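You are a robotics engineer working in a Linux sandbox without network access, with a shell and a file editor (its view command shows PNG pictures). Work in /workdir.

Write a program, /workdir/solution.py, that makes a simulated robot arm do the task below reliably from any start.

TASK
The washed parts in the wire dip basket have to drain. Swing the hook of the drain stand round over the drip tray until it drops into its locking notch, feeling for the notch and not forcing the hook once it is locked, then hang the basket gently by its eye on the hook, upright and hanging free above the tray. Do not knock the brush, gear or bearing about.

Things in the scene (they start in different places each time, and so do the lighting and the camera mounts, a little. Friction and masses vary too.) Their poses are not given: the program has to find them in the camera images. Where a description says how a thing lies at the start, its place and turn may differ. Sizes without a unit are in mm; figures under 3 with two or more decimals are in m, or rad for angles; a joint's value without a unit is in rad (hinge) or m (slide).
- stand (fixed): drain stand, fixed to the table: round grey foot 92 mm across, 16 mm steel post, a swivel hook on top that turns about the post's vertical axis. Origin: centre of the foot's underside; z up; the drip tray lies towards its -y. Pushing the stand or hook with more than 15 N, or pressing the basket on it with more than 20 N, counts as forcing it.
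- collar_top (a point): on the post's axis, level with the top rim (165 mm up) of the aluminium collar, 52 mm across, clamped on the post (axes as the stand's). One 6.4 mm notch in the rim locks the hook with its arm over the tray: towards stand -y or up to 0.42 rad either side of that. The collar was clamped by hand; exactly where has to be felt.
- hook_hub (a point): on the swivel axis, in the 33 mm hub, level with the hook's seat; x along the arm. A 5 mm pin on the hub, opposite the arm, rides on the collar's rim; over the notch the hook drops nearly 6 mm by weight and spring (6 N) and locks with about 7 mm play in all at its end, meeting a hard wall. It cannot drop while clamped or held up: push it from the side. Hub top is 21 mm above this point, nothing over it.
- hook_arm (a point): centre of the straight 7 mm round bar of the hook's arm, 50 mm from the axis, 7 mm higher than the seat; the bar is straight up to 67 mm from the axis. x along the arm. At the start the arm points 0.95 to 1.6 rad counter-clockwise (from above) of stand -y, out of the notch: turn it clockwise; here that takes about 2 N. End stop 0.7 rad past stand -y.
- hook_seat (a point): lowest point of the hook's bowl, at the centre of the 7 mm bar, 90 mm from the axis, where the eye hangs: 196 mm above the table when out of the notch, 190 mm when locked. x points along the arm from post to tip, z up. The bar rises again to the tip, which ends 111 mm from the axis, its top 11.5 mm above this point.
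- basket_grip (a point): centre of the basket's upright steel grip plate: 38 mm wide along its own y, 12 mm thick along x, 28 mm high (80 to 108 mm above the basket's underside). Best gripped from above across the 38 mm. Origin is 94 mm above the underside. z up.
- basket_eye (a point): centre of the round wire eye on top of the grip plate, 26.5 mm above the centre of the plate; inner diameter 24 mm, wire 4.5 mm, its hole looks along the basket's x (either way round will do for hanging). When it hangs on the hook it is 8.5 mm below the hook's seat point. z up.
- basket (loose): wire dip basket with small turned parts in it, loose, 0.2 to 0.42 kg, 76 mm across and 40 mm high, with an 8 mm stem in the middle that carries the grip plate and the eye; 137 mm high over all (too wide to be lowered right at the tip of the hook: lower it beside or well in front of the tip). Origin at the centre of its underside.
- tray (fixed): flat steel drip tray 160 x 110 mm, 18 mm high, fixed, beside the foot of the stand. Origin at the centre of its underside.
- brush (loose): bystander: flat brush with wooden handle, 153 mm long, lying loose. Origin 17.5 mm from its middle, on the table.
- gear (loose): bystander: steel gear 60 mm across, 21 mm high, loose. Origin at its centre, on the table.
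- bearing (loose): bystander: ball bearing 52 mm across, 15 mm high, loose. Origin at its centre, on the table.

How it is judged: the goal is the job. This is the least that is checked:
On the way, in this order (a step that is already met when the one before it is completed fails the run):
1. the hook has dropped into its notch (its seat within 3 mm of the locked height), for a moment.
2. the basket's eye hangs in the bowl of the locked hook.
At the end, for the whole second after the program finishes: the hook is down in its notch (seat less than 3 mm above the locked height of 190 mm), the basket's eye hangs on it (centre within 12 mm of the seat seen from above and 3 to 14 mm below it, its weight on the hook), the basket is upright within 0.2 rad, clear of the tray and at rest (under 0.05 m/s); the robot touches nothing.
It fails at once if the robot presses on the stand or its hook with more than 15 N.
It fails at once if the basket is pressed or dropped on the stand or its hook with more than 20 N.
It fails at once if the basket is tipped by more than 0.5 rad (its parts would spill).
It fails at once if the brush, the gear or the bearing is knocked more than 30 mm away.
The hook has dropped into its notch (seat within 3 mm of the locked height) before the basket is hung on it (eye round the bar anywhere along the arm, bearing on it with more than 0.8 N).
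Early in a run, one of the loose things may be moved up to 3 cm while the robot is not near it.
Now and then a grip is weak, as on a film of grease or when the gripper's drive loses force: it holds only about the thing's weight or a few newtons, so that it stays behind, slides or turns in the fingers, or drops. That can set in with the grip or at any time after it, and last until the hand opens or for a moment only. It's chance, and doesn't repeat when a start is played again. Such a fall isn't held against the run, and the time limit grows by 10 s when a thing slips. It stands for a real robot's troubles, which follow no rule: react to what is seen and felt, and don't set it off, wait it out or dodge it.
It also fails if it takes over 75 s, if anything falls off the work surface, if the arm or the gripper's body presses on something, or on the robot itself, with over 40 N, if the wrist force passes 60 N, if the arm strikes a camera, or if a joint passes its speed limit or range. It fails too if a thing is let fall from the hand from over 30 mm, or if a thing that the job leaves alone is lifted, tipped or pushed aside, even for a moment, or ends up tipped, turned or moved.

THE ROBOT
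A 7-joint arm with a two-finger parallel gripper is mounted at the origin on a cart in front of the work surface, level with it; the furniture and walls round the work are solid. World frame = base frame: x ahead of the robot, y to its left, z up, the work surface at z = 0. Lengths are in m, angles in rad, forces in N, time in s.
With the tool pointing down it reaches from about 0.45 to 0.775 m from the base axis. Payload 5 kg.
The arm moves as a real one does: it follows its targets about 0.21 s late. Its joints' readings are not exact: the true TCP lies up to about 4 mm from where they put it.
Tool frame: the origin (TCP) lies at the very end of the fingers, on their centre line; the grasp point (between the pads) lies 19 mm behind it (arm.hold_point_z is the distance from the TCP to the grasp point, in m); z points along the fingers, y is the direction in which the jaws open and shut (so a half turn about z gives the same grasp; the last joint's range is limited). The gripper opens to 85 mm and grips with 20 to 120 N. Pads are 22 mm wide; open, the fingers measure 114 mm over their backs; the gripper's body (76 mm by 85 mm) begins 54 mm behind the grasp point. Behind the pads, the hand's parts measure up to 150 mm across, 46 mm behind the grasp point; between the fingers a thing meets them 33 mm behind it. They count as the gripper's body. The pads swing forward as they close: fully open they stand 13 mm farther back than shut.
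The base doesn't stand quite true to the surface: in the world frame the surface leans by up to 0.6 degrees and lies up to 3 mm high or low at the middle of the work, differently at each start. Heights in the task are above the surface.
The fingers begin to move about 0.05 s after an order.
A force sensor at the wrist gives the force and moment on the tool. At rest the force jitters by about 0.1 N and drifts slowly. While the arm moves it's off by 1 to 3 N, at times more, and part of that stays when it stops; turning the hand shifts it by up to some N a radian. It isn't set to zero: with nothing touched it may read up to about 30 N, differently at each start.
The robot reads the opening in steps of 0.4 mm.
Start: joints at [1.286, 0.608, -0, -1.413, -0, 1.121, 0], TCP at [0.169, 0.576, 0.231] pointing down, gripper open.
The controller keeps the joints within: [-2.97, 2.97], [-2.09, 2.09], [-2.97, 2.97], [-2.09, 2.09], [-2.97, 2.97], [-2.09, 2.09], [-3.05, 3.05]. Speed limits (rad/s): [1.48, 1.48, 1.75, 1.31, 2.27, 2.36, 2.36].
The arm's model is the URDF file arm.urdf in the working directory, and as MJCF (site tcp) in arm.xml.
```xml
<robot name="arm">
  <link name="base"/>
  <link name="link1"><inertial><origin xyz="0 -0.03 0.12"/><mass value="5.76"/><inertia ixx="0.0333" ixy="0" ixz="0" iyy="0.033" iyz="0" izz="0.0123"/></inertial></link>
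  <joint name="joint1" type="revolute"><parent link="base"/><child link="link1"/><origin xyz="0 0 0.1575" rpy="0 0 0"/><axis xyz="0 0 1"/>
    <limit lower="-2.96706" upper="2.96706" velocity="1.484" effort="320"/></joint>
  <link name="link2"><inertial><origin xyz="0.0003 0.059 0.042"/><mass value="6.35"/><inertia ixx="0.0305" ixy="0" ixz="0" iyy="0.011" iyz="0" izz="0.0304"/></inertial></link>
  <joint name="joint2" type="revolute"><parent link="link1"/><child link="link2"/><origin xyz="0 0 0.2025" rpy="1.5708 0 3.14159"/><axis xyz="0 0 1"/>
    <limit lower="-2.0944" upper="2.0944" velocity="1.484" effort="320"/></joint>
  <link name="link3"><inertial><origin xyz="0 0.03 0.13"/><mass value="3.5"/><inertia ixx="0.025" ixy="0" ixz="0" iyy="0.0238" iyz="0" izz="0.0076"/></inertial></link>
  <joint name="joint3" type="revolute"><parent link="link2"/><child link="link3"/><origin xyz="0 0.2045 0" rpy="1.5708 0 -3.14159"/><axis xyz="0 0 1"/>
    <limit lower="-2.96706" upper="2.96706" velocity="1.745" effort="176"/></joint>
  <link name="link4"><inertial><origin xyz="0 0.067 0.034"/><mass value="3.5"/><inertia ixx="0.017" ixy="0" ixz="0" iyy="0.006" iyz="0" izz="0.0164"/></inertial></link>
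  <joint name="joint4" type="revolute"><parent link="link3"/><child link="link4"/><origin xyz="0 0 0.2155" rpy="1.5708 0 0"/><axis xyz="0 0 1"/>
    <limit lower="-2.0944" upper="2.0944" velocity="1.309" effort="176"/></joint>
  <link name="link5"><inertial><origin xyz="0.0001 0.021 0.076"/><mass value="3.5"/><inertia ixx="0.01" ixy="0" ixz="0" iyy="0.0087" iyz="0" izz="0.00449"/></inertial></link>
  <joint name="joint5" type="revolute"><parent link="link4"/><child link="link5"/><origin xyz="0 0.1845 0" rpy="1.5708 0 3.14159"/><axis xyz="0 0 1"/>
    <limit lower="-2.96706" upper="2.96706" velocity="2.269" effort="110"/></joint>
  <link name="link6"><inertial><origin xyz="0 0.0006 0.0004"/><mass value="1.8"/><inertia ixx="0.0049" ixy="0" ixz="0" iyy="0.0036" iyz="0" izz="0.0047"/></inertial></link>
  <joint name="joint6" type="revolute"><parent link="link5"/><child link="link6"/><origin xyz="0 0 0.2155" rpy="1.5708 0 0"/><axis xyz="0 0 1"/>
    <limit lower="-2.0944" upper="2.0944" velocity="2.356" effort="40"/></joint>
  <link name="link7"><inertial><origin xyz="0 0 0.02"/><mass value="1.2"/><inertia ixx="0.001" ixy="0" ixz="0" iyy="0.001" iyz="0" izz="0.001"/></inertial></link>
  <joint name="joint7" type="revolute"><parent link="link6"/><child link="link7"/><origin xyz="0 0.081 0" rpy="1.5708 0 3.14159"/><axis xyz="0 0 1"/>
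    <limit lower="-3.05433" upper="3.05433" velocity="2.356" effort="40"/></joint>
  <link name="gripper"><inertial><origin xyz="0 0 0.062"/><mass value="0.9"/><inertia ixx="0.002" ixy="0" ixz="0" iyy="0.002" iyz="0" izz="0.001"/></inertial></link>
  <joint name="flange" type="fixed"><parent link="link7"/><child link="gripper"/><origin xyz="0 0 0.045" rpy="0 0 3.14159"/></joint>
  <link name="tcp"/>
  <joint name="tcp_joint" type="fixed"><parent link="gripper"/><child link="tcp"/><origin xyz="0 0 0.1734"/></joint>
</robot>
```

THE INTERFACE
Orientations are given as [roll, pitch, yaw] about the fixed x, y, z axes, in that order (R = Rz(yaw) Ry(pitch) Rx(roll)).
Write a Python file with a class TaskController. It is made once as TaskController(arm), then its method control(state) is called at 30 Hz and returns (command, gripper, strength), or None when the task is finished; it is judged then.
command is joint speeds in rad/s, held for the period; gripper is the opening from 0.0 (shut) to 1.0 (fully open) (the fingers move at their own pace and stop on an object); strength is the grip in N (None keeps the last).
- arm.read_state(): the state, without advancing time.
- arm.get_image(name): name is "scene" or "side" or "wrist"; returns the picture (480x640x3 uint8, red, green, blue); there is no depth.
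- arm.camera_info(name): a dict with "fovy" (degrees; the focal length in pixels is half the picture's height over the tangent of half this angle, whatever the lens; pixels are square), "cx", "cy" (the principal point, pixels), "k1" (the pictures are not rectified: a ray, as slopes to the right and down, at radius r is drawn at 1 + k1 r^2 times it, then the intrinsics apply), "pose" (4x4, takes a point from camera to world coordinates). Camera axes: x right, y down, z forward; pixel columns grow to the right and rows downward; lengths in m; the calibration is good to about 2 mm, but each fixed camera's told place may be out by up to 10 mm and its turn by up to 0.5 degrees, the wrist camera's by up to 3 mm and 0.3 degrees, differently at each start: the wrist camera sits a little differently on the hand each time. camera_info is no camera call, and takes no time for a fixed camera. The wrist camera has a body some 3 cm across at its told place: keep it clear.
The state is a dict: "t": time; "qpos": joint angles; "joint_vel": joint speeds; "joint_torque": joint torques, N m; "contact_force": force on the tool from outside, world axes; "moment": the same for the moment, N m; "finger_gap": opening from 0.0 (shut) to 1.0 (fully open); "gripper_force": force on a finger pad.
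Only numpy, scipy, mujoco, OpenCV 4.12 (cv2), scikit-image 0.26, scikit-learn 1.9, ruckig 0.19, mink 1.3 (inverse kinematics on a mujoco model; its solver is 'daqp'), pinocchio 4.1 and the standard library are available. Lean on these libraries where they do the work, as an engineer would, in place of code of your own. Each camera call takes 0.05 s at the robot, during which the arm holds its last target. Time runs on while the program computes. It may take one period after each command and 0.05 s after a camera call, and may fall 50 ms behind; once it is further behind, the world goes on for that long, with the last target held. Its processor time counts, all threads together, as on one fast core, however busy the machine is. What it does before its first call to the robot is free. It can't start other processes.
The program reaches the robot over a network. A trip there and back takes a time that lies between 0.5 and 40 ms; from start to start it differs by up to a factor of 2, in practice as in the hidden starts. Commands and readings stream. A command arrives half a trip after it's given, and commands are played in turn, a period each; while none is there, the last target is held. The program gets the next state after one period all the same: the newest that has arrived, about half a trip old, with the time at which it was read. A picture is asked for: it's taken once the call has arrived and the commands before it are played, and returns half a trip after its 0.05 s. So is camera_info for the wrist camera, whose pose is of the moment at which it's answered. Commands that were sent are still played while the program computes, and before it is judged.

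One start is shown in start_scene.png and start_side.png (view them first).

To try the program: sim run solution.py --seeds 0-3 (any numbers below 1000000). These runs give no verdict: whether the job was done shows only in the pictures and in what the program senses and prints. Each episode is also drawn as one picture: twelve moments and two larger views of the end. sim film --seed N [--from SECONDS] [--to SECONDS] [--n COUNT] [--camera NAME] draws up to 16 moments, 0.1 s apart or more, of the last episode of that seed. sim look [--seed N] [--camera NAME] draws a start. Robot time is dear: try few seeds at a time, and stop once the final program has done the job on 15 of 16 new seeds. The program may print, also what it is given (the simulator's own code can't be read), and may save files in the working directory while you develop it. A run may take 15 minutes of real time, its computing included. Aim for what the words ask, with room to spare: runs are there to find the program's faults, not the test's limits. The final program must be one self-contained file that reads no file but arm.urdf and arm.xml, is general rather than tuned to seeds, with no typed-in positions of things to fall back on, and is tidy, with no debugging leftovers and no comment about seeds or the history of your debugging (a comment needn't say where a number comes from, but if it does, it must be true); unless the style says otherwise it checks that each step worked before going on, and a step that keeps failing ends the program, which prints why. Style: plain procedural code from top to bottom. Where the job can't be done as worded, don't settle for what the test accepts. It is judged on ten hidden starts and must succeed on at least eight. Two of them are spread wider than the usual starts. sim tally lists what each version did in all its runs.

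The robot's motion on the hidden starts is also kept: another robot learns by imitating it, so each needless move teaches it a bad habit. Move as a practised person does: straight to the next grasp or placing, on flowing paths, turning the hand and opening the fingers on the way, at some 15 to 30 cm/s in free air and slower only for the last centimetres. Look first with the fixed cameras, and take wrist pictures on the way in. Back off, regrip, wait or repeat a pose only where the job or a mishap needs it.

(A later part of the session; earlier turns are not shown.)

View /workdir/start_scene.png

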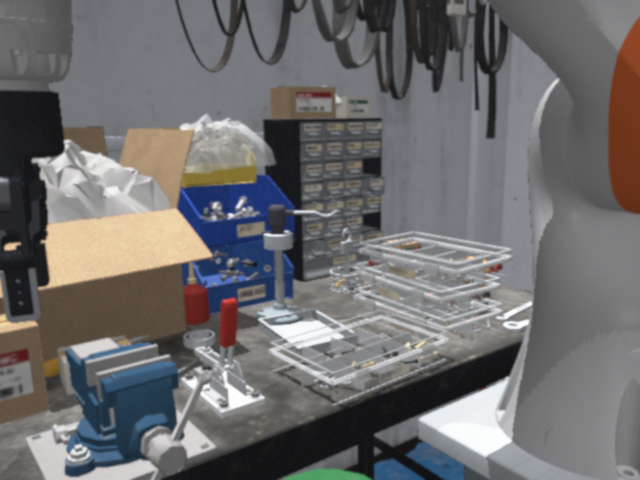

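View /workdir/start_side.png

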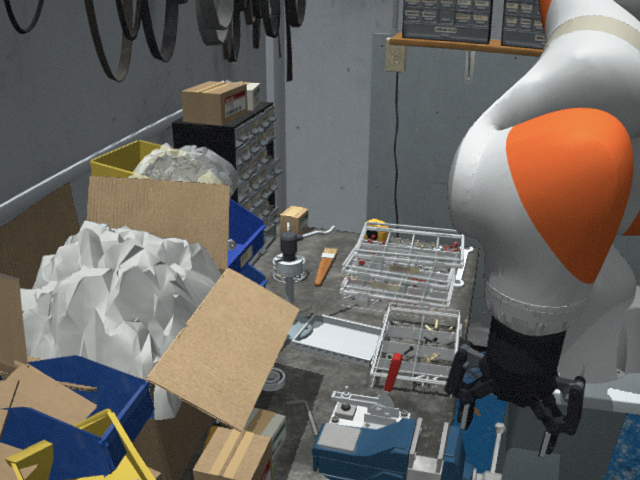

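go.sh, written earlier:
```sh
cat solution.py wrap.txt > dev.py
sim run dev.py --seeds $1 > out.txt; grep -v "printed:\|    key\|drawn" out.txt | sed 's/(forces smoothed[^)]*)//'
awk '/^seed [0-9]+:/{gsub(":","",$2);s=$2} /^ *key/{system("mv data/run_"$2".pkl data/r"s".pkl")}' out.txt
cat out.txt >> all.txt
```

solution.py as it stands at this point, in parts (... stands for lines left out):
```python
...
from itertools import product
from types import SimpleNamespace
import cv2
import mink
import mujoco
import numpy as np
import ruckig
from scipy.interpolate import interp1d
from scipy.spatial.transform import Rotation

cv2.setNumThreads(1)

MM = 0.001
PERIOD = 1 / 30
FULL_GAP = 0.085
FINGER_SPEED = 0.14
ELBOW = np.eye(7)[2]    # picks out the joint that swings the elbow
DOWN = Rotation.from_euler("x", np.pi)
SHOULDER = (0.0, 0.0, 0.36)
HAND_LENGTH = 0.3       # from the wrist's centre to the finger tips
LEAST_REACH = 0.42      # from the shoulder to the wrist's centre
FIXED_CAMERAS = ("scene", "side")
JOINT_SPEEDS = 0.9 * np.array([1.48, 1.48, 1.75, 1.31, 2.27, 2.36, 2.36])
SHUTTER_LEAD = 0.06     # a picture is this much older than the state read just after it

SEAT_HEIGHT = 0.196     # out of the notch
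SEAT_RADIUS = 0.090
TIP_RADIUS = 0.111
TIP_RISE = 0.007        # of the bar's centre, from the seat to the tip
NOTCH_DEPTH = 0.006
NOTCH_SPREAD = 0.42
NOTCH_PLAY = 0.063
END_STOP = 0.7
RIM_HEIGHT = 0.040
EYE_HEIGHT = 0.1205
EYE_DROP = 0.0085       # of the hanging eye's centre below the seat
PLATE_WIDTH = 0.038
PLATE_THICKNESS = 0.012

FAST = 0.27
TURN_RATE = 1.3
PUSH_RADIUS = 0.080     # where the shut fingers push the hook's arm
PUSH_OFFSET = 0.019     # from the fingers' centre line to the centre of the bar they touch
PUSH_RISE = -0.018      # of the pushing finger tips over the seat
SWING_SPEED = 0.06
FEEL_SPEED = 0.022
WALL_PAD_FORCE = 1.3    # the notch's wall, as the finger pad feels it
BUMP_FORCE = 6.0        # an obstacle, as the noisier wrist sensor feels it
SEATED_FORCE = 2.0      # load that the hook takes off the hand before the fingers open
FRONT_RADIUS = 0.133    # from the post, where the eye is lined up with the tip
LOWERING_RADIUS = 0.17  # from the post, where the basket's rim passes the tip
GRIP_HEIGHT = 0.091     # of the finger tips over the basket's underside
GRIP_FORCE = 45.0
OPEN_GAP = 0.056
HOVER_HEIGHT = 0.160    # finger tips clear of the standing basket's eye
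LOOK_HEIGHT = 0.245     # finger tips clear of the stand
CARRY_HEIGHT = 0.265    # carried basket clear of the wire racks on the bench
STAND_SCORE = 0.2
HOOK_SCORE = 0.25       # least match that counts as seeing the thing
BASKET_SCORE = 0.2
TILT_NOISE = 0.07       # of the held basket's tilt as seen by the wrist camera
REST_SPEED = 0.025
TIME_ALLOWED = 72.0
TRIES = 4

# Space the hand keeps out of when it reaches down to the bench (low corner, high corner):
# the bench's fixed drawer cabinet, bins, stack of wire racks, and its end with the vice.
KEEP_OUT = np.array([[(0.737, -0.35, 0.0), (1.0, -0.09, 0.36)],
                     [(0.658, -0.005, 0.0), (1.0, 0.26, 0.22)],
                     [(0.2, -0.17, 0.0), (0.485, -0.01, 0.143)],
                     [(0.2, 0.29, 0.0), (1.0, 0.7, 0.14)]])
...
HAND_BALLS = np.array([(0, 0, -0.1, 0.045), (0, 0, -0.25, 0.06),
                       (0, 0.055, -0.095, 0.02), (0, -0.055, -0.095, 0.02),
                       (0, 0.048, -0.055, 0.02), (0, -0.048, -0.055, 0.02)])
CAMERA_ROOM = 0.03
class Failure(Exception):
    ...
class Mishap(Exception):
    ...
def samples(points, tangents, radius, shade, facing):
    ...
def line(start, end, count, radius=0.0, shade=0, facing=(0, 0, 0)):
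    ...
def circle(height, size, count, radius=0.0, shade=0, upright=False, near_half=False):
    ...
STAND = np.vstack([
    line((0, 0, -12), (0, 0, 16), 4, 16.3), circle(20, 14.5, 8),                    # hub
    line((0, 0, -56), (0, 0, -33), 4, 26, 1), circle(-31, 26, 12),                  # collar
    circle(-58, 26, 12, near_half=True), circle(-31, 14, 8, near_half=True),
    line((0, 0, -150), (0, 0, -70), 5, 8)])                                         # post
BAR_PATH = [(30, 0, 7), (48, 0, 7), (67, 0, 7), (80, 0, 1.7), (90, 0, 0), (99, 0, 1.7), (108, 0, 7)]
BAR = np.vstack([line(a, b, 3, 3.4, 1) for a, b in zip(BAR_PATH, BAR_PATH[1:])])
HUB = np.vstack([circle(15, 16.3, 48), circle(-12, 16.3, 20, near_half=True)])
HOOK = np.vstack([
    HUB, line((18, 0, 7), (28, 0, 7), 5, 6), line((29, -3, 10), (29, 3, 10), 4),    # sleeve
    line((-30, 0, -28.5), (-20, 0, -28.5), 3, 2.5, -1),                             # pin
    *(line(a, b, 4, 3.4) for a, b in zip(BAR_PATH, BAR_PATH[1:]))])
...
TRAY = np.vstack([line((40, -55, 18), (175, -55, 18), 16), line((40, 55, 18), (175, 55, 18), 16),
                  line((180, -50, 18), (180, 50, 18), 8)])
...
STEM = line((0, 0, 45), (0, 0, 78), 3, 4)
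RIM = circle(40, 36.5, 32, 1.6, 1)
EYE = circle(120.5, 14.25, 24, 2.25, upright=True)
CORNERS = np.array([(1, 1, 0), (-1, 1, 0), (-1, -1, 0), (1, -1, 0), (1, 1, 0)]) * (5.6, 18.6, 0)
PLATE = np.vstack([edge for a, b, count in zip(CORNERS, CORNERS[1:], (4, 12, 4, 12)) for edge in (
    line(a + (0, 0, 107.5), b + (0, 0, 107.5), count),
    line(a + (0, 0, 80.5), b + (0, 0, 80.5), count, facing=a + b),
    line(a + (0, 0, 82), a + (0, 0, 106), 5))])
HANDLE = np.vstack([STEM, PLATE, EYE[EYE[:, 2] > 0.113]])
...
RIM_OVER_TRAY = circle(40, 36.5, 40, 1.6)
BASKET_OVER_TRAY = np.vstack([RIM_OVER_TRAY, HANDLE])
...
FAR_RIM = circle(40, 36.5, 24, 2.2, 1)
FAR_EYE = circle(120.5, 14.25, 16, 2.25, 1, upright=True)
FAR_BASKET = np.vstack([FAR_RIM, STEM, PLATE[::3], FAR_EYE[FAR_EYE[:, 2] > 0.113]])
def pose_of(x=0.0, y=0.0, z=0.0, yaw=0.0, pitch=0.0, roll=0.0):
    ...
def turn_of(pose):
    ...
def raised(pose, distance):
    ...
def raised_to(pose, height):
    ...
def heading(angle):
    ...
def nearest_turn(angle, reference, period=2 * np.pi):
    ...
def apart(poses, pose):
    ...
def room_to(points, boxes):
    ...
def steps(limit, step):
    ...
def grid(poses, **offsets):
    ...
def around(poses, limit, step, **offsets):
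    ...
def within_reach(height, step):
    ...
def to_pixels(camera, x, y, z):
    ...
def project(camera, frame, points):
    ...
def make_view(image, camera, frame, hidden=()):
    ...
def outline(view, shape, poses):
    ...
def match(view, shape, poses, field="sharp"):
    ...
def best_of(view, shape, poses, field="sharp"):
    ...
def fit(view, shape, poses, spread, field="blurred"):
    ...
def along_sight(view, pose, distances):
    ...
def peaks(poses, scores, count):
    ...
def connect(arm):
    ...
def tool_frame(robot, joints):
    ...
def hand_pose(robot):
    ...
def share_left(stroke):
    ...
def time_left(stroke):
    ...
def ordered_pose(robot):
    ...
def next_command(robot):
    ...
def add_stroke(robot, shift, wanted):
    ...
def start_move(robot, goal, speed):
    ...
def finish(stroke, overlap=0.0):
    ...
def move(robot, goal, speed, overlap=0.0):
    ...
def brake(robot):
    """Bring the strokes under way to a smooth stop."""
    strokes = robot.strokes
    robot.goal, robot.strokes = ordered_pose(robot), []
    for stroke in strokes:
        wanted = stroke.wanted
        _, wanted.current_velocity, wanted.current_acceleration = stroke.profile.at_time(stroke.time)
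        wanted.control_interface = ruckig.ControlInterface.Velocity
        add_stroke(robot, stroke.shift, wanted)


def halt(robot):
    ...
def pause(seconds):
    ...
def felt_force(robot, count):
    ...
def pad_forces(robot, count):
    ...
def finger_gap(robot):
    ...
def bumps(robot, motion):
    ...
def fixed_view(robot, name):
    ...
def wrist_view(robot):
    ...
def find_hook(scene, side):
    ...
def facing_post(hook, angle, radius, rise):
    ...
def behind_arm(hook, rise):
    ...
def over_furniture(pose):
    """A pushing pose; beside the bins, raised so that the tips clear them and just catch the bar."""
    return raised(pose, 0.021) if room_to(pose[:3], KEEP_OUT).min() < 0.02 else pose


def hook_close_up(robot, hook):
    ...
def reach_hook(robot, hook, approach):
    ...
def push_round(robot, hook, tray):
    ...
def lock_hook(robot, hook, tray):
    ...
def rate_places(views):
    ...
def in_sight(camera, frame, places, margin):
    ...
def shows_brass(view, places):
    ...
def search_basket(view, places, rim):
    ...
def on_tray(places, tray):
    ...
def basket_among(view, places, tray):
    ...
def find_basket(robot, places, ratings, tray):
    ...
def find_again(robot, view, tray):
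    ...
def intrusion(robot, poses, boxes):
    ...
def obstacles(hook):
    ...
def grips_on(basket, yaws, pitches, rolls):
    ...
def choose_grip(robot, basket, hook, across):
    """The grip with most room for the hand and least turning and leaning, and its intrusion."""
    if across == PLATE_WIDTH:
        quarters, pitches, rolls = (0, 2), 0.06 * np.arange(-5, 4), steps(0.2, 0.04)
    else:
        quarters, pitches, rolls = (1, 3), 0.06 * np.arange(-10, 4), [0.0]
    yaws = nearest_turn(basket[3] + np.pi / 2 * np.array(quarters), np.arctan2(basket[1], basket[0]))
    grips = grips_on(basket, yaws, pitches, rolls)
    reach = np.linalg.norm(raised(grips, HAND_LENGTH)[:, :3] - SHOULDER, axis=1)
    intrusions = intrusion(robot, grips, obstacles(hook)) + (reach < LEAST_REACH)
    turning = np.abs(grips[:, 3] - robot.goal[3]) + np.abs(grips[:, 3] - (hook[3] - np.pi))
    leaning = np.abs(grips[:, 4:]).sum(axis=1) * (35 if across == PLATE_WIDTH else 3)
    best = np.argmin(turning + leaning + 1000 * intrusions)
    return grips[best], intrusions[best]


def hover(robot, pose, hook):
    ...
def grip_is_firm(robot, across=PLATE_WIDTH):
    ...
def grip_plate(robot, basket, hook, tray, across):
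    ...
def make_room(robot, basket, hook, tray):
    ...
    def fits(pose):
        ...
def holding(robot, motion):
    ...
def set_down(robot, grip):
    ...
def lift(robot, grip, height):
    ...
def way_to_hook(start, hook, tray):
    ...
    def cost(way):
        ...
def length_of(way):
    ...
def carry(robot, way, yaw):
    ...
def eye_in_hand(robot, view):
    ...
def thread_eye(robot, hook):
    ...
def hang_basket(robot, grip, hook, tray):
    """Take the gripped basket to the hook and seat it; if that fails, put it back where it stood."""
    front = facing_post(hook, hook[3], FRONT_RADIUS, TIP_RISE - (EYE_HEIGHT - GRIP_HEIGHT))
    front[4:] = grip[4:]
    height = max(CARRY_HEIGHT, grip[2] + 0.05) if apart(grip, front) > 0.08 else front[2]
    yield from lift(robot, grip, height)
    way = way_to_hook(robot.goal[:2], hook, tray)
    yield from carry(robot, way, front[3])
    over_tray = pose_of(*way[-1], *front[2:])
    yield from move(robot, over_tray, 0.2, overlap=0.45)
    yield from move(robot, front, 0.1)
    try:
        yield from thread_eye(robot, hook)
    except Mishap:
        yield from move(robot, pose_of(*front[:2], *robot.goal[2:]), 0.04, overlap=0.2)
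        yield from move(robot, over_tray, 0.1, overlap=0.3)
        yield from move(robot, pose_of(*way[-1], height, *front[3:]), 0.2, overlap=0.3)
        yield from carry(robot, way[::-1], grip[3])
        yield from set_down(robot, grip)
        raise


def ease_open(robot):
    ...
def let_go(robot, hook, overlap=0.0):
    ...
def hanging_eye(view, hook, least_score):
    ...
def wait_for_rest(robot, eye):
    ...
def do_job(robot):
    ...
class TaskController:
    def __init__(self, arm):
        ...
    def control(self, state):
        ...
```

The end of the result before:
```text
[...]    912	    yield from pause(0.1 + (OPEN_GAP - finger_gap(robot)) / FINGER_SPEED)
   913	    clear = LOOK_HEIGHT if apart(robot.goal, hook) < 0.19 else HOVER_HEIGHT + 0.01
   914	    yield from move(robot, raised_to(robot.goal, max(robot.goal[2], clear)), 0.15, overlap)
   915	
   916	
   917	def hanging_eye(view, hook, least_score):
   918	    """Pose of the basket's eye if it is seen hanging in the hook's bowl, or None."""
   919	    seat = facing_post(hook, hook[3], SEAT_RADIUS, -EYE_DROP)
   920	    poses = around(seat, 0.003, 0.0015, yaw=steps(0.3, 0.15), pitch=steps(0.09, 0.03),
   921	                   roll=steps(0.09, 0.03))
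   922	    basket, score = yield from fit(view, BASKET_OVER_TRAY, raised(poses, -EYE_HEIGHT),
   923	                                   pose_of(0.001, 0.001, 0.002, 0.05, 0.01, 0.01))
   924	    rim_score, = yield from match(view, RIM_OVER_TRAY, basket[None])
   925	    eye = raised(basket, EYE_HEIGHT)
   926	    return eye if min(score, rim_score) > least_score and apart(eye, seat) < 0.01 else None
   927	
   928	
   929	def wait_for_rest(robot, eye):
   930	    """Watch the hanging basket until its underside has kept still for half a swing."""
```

```bash
cd /workdir && cat -n solution.py | sed -n '928,$p'; sim tally | tail -30
```

```text
   928	
   929	def wait_for_rest(robot, eye):
   930	    """Watch the hanging basket until its underside has kept still for half a swing."""
   931	    poses = raised(grid(eye, pitch=steps(0.08, 0.005), roll=steps(0.14, 0.004)), -EYE_HEIGHT)
   932	    times, places = [], []
   933	    while robot.states[-1]["t"] < TIME_ALLOWED:
   934	        view = wrist_view(robot)
   935	        times.append(view["time"])
   936	        places.append((yield from best_of(view, BASKET_OVER_TRAY, poses))[:2])
   937	        speeds = np.linalg.norm(np.diff(places[-4:], axis=0), axis=1) / np.diff(times[-4:])
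   938	        if len(speeds) == 3 and speeds.max() < REST_SPEED:
   939	            return
   940	        yield
   941	    raise Failure("the basket hangs on the hook but keeps swinging")
   942	
   943	
   944	# ---------------------------------------------------------------- the job
   945	
   946	def do_job(robot):
   947	    views = [fixed_view(robot, name) for name in FIXED_CAMERAS]
   948	    hook = yield from find_hook(*views)
   949	    robot.gap = 0.0
   950	    approach = start_move(robot, behind_arm(hook, 0.08), FAST)
   951	    places, ratings = yield from rate_places(views)
   952	    hook, tray = yield from reach_hook(robot, hook, approach)
   953	    hook = yield from lock_hook(robot, hook, tray)
   954	    yield from move(robot, behind_arm(hook, LOOK_HEIGHT - hook[2]), 0.2, overlap=0.45)
   955	
   956	    # From afar the stand and the tray are easily taken for the basket.
   957	    ratings -= 0.08 * (apart(places, facing_post(hook, tray[3], 0.07, 0)) < 0.18)
   958	    basket = yield from find_basket(robot, places, ratings, tray)
   959	    for _ in range(TRIES):
   960	        least_score = BASKET_SCORE
   961	        try:
   962	            basket = yield from make_room(robot, basket, hook, tray)
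   963	            grip, _ = yield from grip_plate(robot, basket, hook, tray, PLATE_WIDTH)
   964	            yield from holding(robot, hang_basket(robot, grip, hook, tray))
   965	            yield from ease_open(robot)
   966	        except Mishap as mishap:
   967	            print(f"Mishap: {mishap}.")
   968	            least_score *= 1.5      # the hook was not felt to take it, so the picture must be clear
   969	        hand = hand_pose(robot)
   970	        past_tip = apart(hand, hook) < TIP_RADIUS and hand[2] < hook[2]
   971	        yield from let_go(robot, hook)
   972	        view = wrist_view(robot)
   973	        eye = (yield from hanging_eye(view, hook, least_score)) if past_tip else None
   974	        if eye is not None:
   975	            yield from wait_for_rest(robot, eye)
   976	            print("Done: the hook is locked and the basket hangs on it.")
   977	            return
   978	        basket = yield from find_again(robot, view, tray)
   979	    raise Failure(f"the basket is not on the hook after {TRIES} tries")
   980	
   981	
   982	class TaskController:
   983	    def __init__(self, arm):
   984	        self.robot = connect(arm)
   985	        self.job = do_job(self.robot)
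   986	
   987	    def control(self, state):
   988	        self.robot.states.append(state)
   989	        try:
   990	            next(self.job)
   991	        except StopIteration:
   992	            return None
   993	        except Failure as failure:
   994	            print(f"Stopped: {failure}.")
   995	            return None
   996	        return next_command(self.robot)
versions 1-12: 54 runs
version 13, dev.py: 1 runs, on seeds 18; peak wrist force 13 N, highest fall 55 mm, largest shift of a thing to be left alone 0 mm
version 14, dev.py: 1 runs, on seeds 17; peak wrist force 13 N, highest fall 55 mm, largest shift of a thing to be left alone 0 mm
version 15, dev.py: 1 runs, on seeds 6; peak wrist force 10 N, highest fall 78 mm, largest shift of a thing to be left alone 0 mm
version 16, dev.py: 1 runs, on seeds 18; peak wrist force 14 N, highest fall 47 mm, largest shift of a thing to be left alone 0 mm
version 17, dev.py: 1 runs, on seeds 1; peak wrist force 9 N, highest fall 3 mm, largest shift of a thing to be left alone 0 mm
version 18, dev.py: 1 runs, on seeds 18; peak wrist force 14 N, highest fall 44 mm, largest shift of a thing to be left alone 0 mm
version 19, dev.py: 1 runs, on seeds 0; peak wrist force 14 N, highest fall 0 mm, largest shift of a thing to be left alone 0 mm
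version 20, dev.py: 1 runs, on seeds 19; peak wrist force 16 N, highest fall 0 mm, largest shift of a thing to be left alone 0 mm
version 21, dev.py: 1 runs, on seeds 18; peak wrist force 14 N, highest fall 44 mm, largest shift of a thing to be left alone 0 mm
version 22, dev.py: 8 runs, on seeds 19-26; peak wrist force 40 N, highest fall 0 mm, largest shift of a thing to be left alone 0 mm
version 23, dev.py: 3 runs, on seeds 21,23,25; peak wrist force 13 N, highest fall 0 mm, largest shift of a thing to be left alone 0 mm
version 24, dev.py: 8 runs, on seeds 27-34; peak wrist force 12 N, highest fall 0 mm, largest shift of a thing to be left alone 0 mm
The program as it stands hasn't run.
```

```bash
cd /workdir && python3 - <<'E'
s=open('solution.py').read()
def R(a,b):
    global s
    assert s.count(a)==1,a
    s=s.replace(a,b)
R("""        _, wanted.current_velocity, wanted.current_acceleration = stroke.profile.at_time(stroke.time)
""","""        _, speed, acceleration = stroke.profile.at_time(stroke.time)
        wanted.current_velocity, wanted.current_acceleration = speed, acceleration
""")
R('"""A pushing pose; beside the bins, raised so that the tips clear them and just catch the bar."""','"""A pushing pose; beside the bins, raised until the tips clear them and just catch the bar."""')
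R("""    yaws = nearest_turn(basket[3] + np.pi / 2 * np.array(quarters), np.arctan2(basket[1], basket[0]))
""","""    bearing = np.arctan2(basket[1], basket[0])
    yaws = nearest_turn(basket[3] + np.pi / 2 * np.array(quarters), bearing)
""")
R('if that fails, put it back where it stood."""','if that fails, put it back."""')
R("""STAND_SCORE = 0.2
HOOK_SCORE = 0.25       # least match that counts as seeing the thing
""","""STAND_SCORE = 0.2       # this and the next two: least match that counts as seeing the thing
HOOK_SCORE = 0.25
""")
R("MM = 0.001\nPERIOD","MM = 0.001\n\n# The robot\nPERIOD")
R("\nSEAT_HEIGHT = 0.196","\n# The stand and the basket\nSEAT_HEIGHT = 0.196")
R("\nFAST = 0.27","\n# How the job is done\nFAST = 0.27")
R("REST_SPEED = 0.025","REST_SPEED = 0.03")
open('solution.py','w').write(s)
E
awk 'length>100' solution.py; python3 -m pyflakes solution.py 2>&1 | head; time sim run solution.py --seeds 100-103
```

```text
seed 100: ran (24.03 s)
  peaks (forces smoothed over 0.04 s; joint_speed as a share of its limit): {'wrist_N': 11.12, 'joint_speed': 0.75}
  printed:
    Done: the hook is locked and the basket hangs on it.
seed 101: ran (25.73 s)
  peaks (forces smoothed over 0.04 s; joint_speed as a share of its limit): {'wrist_N': 13.43, 'joint_speed': 0.45}
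  printed:
    Mishap: the grip gave while lifting.
    Done: the hook is locked and the basket hangs on it.
seed 102: ran (57.34 s)
  peaks (forces smoothed over 0.04 s; joint_speed as a share of its limit): {'wrist_N': 29.86, 'joint_speed': 0.64}
  printed:
    Mishap: the eye caught on the hook.
    Mishap: the eye caught on the hook.
    Done: the hook is locked and the basket hangs on it.
seed 103: ran (24.05 s)
  peaks (forces smoothed over 0.04 s; joint_speed as a share of its limit): {'wrist_N': 9.43, 'joint_speed': 0.5}
  printed:
    Done: the hook is locked and the basket hangs on it.
seed 100 drawn, picture: /workdir/pics/film_86_100.png
seed 101 drawn, picture: /workdir/pics/film_86_101.png
seed 102 drawn, picture: /workdir/pics/film_86_102.png
seed 103 drawn, picture: /workdir/pics/film_86_103.png
4 run

real	1m38.697s
user	0m0.022s
sys	0m0.009s
```

View /workdir/pics/film_86_102.png

```bash
cd /workdir && cat go.sh wrap.txt; cat show.py | head -80; diff solution_notes.txt solution.py | grep note
```

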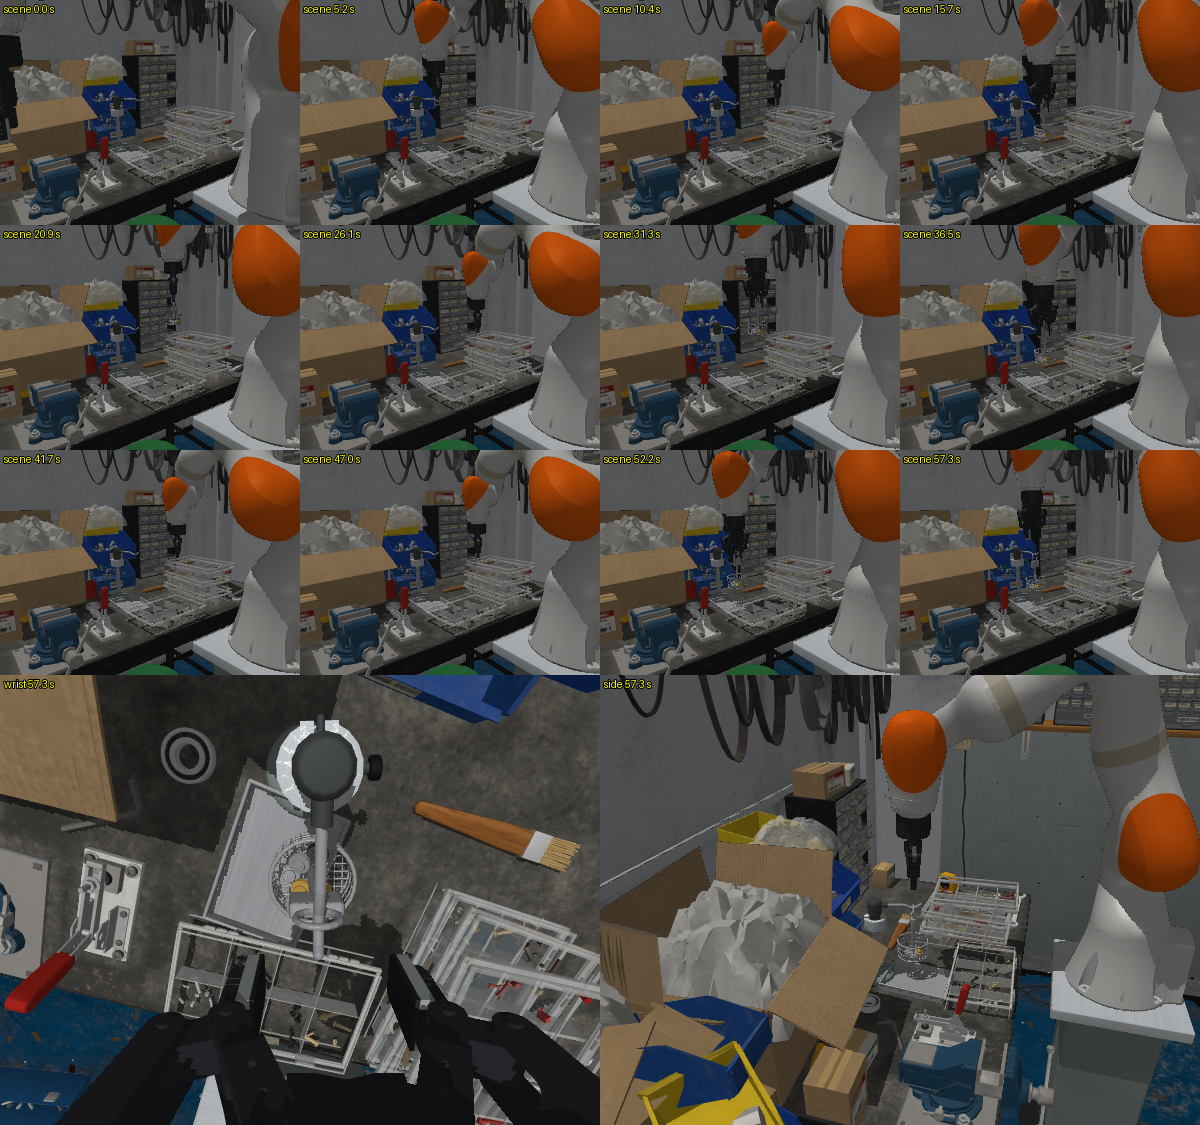

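```text
cat solution.py wrap.txt > dev.py
sim run dev.py --seeds $1 > out.txt; grep -v "printed:\|    key\|drawn" out.txt | sed 's/(forces smoothed[^)]*)//'
awk '/^seed [0-9]+:/{gsub(":","",$2);s=$2} /^ *key/{system("mv data/run_"$2".pkl data/r"s".pkl")}' out.txt
cat out.txt >> all.txt

import pickle as _pk, time as _tm
_L=dict(log=[],pics=[],fits=[]);_R=[]
def note(*a):
    print('%.2f'%_R[0].states[-1]['t'],*[np.round(x,4).tolist() if not isinstance(x,str) else x for x in a])
_mv=make_view
def make_view(image,camera,pose,hidden=()):
    v=_mv(image,camera,pose,hidden);v['id']=len(_L['pics']);_L['pics'].append((image if len(_L['pics'])<30 else None,camera,np.array(pose),hidden,_R[0].states[-1]['t']));return v
_rf=fit
def fit(view,shape,*a):
    r=yield from _rf(view,shape,*a)
    _L['fits'].append(([view["id"]],shape,r[0],r[1]));return r
_TC=TaskController
class TaskController(_TC):
    def __init__(s,arm):
        super().__init__(arm);_R[:]=[s.robot]
    def control(s,st):
        t=_tm.process_time();c=super().control(st);r=s.robot
        _L['log'].append((st,ordered_pose(r),r.gap,_tm.process_time()-t))
        if c is None or st['t']>74:
            k=int(abs(r.arm.camera_info('scene')['pose'][0][3])*1e7)%100000
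            _L['mount']=r.mount;_pk.dump(_L,open(f'data/run_{k}.pkl','wb'));print('key',k);return None
        return c
import sys
from g import *
import solution as V
s=sys.argv[1];L=pickle.load(open(f'data/r{s}.pkl','rb'));T=[]
for ids,sh,p,sc in L['fits']:
    for i in ids:
        im,c,pose,h,t=L["pics"][i];I=im[...,::-1].copy();(u,v),n,vis=V.outline(dict(c,pose=pose),sh,p[None])
        for a,b in zip(u[vis],v[vis]):cv2.circle(I,(int(round(a)),int(round(b))),1,(0,0,255),-1)
        cv2.putText(I,'%.1f %.2f'%(t,sc),(5,20),0,.7,(0,255,0),2);T.append(I)
sheet('pics/a.png',T[1:],3)
lo,hi=(float(sys.argv[2]),float(sys.argv[3])) if len(sys.argv)>2 else (0,99)
log=[l for l in L['log'] if lo<=l[0]['t']<=hi];tt=np.array([l[0]['t'] for l in log]);P=np.array([fk(l[0]['qpos'])[0] for l in log]);F=np.array([l[0]['contact_force'] for l in log])
plot('pics/b.png',[[(tt,P-P[0])],[(tt[1:],np.linalg.norm(np.diff(P,axis=0),axis=1)/np.maximum(np.diff(tt),1e-3))],[(tt,F-F[0])],[(tt,[l[0]['finger_gap']*85 for l in log]),(tt,[l[0]['gripper_force'] for l in log])],[(tt,[l[3] for l in log]),(tt[1:],np.diff(tt))]])
<     note("first", hook, score)
<         note("lock", seen, "drop", hook[2] - seen[2], "felt", angle - seen[3], "rel", seen[3] - tray[3])
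<     note("  rim", scores.max())
<     note("  search", score, basket)
<         note("find", place, ratings.max())
<     note("hover", apart(via, pose), worst)
<     note("choose", across, grip[3:], intruding)
<     note("draw out", shift)
<     note("held", place, tilt)
<     note("seated", robot.goal[2] + eye[2] - hook[2])
<     note("hung", eye - seat, score, rim_score)
<             note("rest", len(times), speeds)
<             note("at", hand_pose(robot))
```

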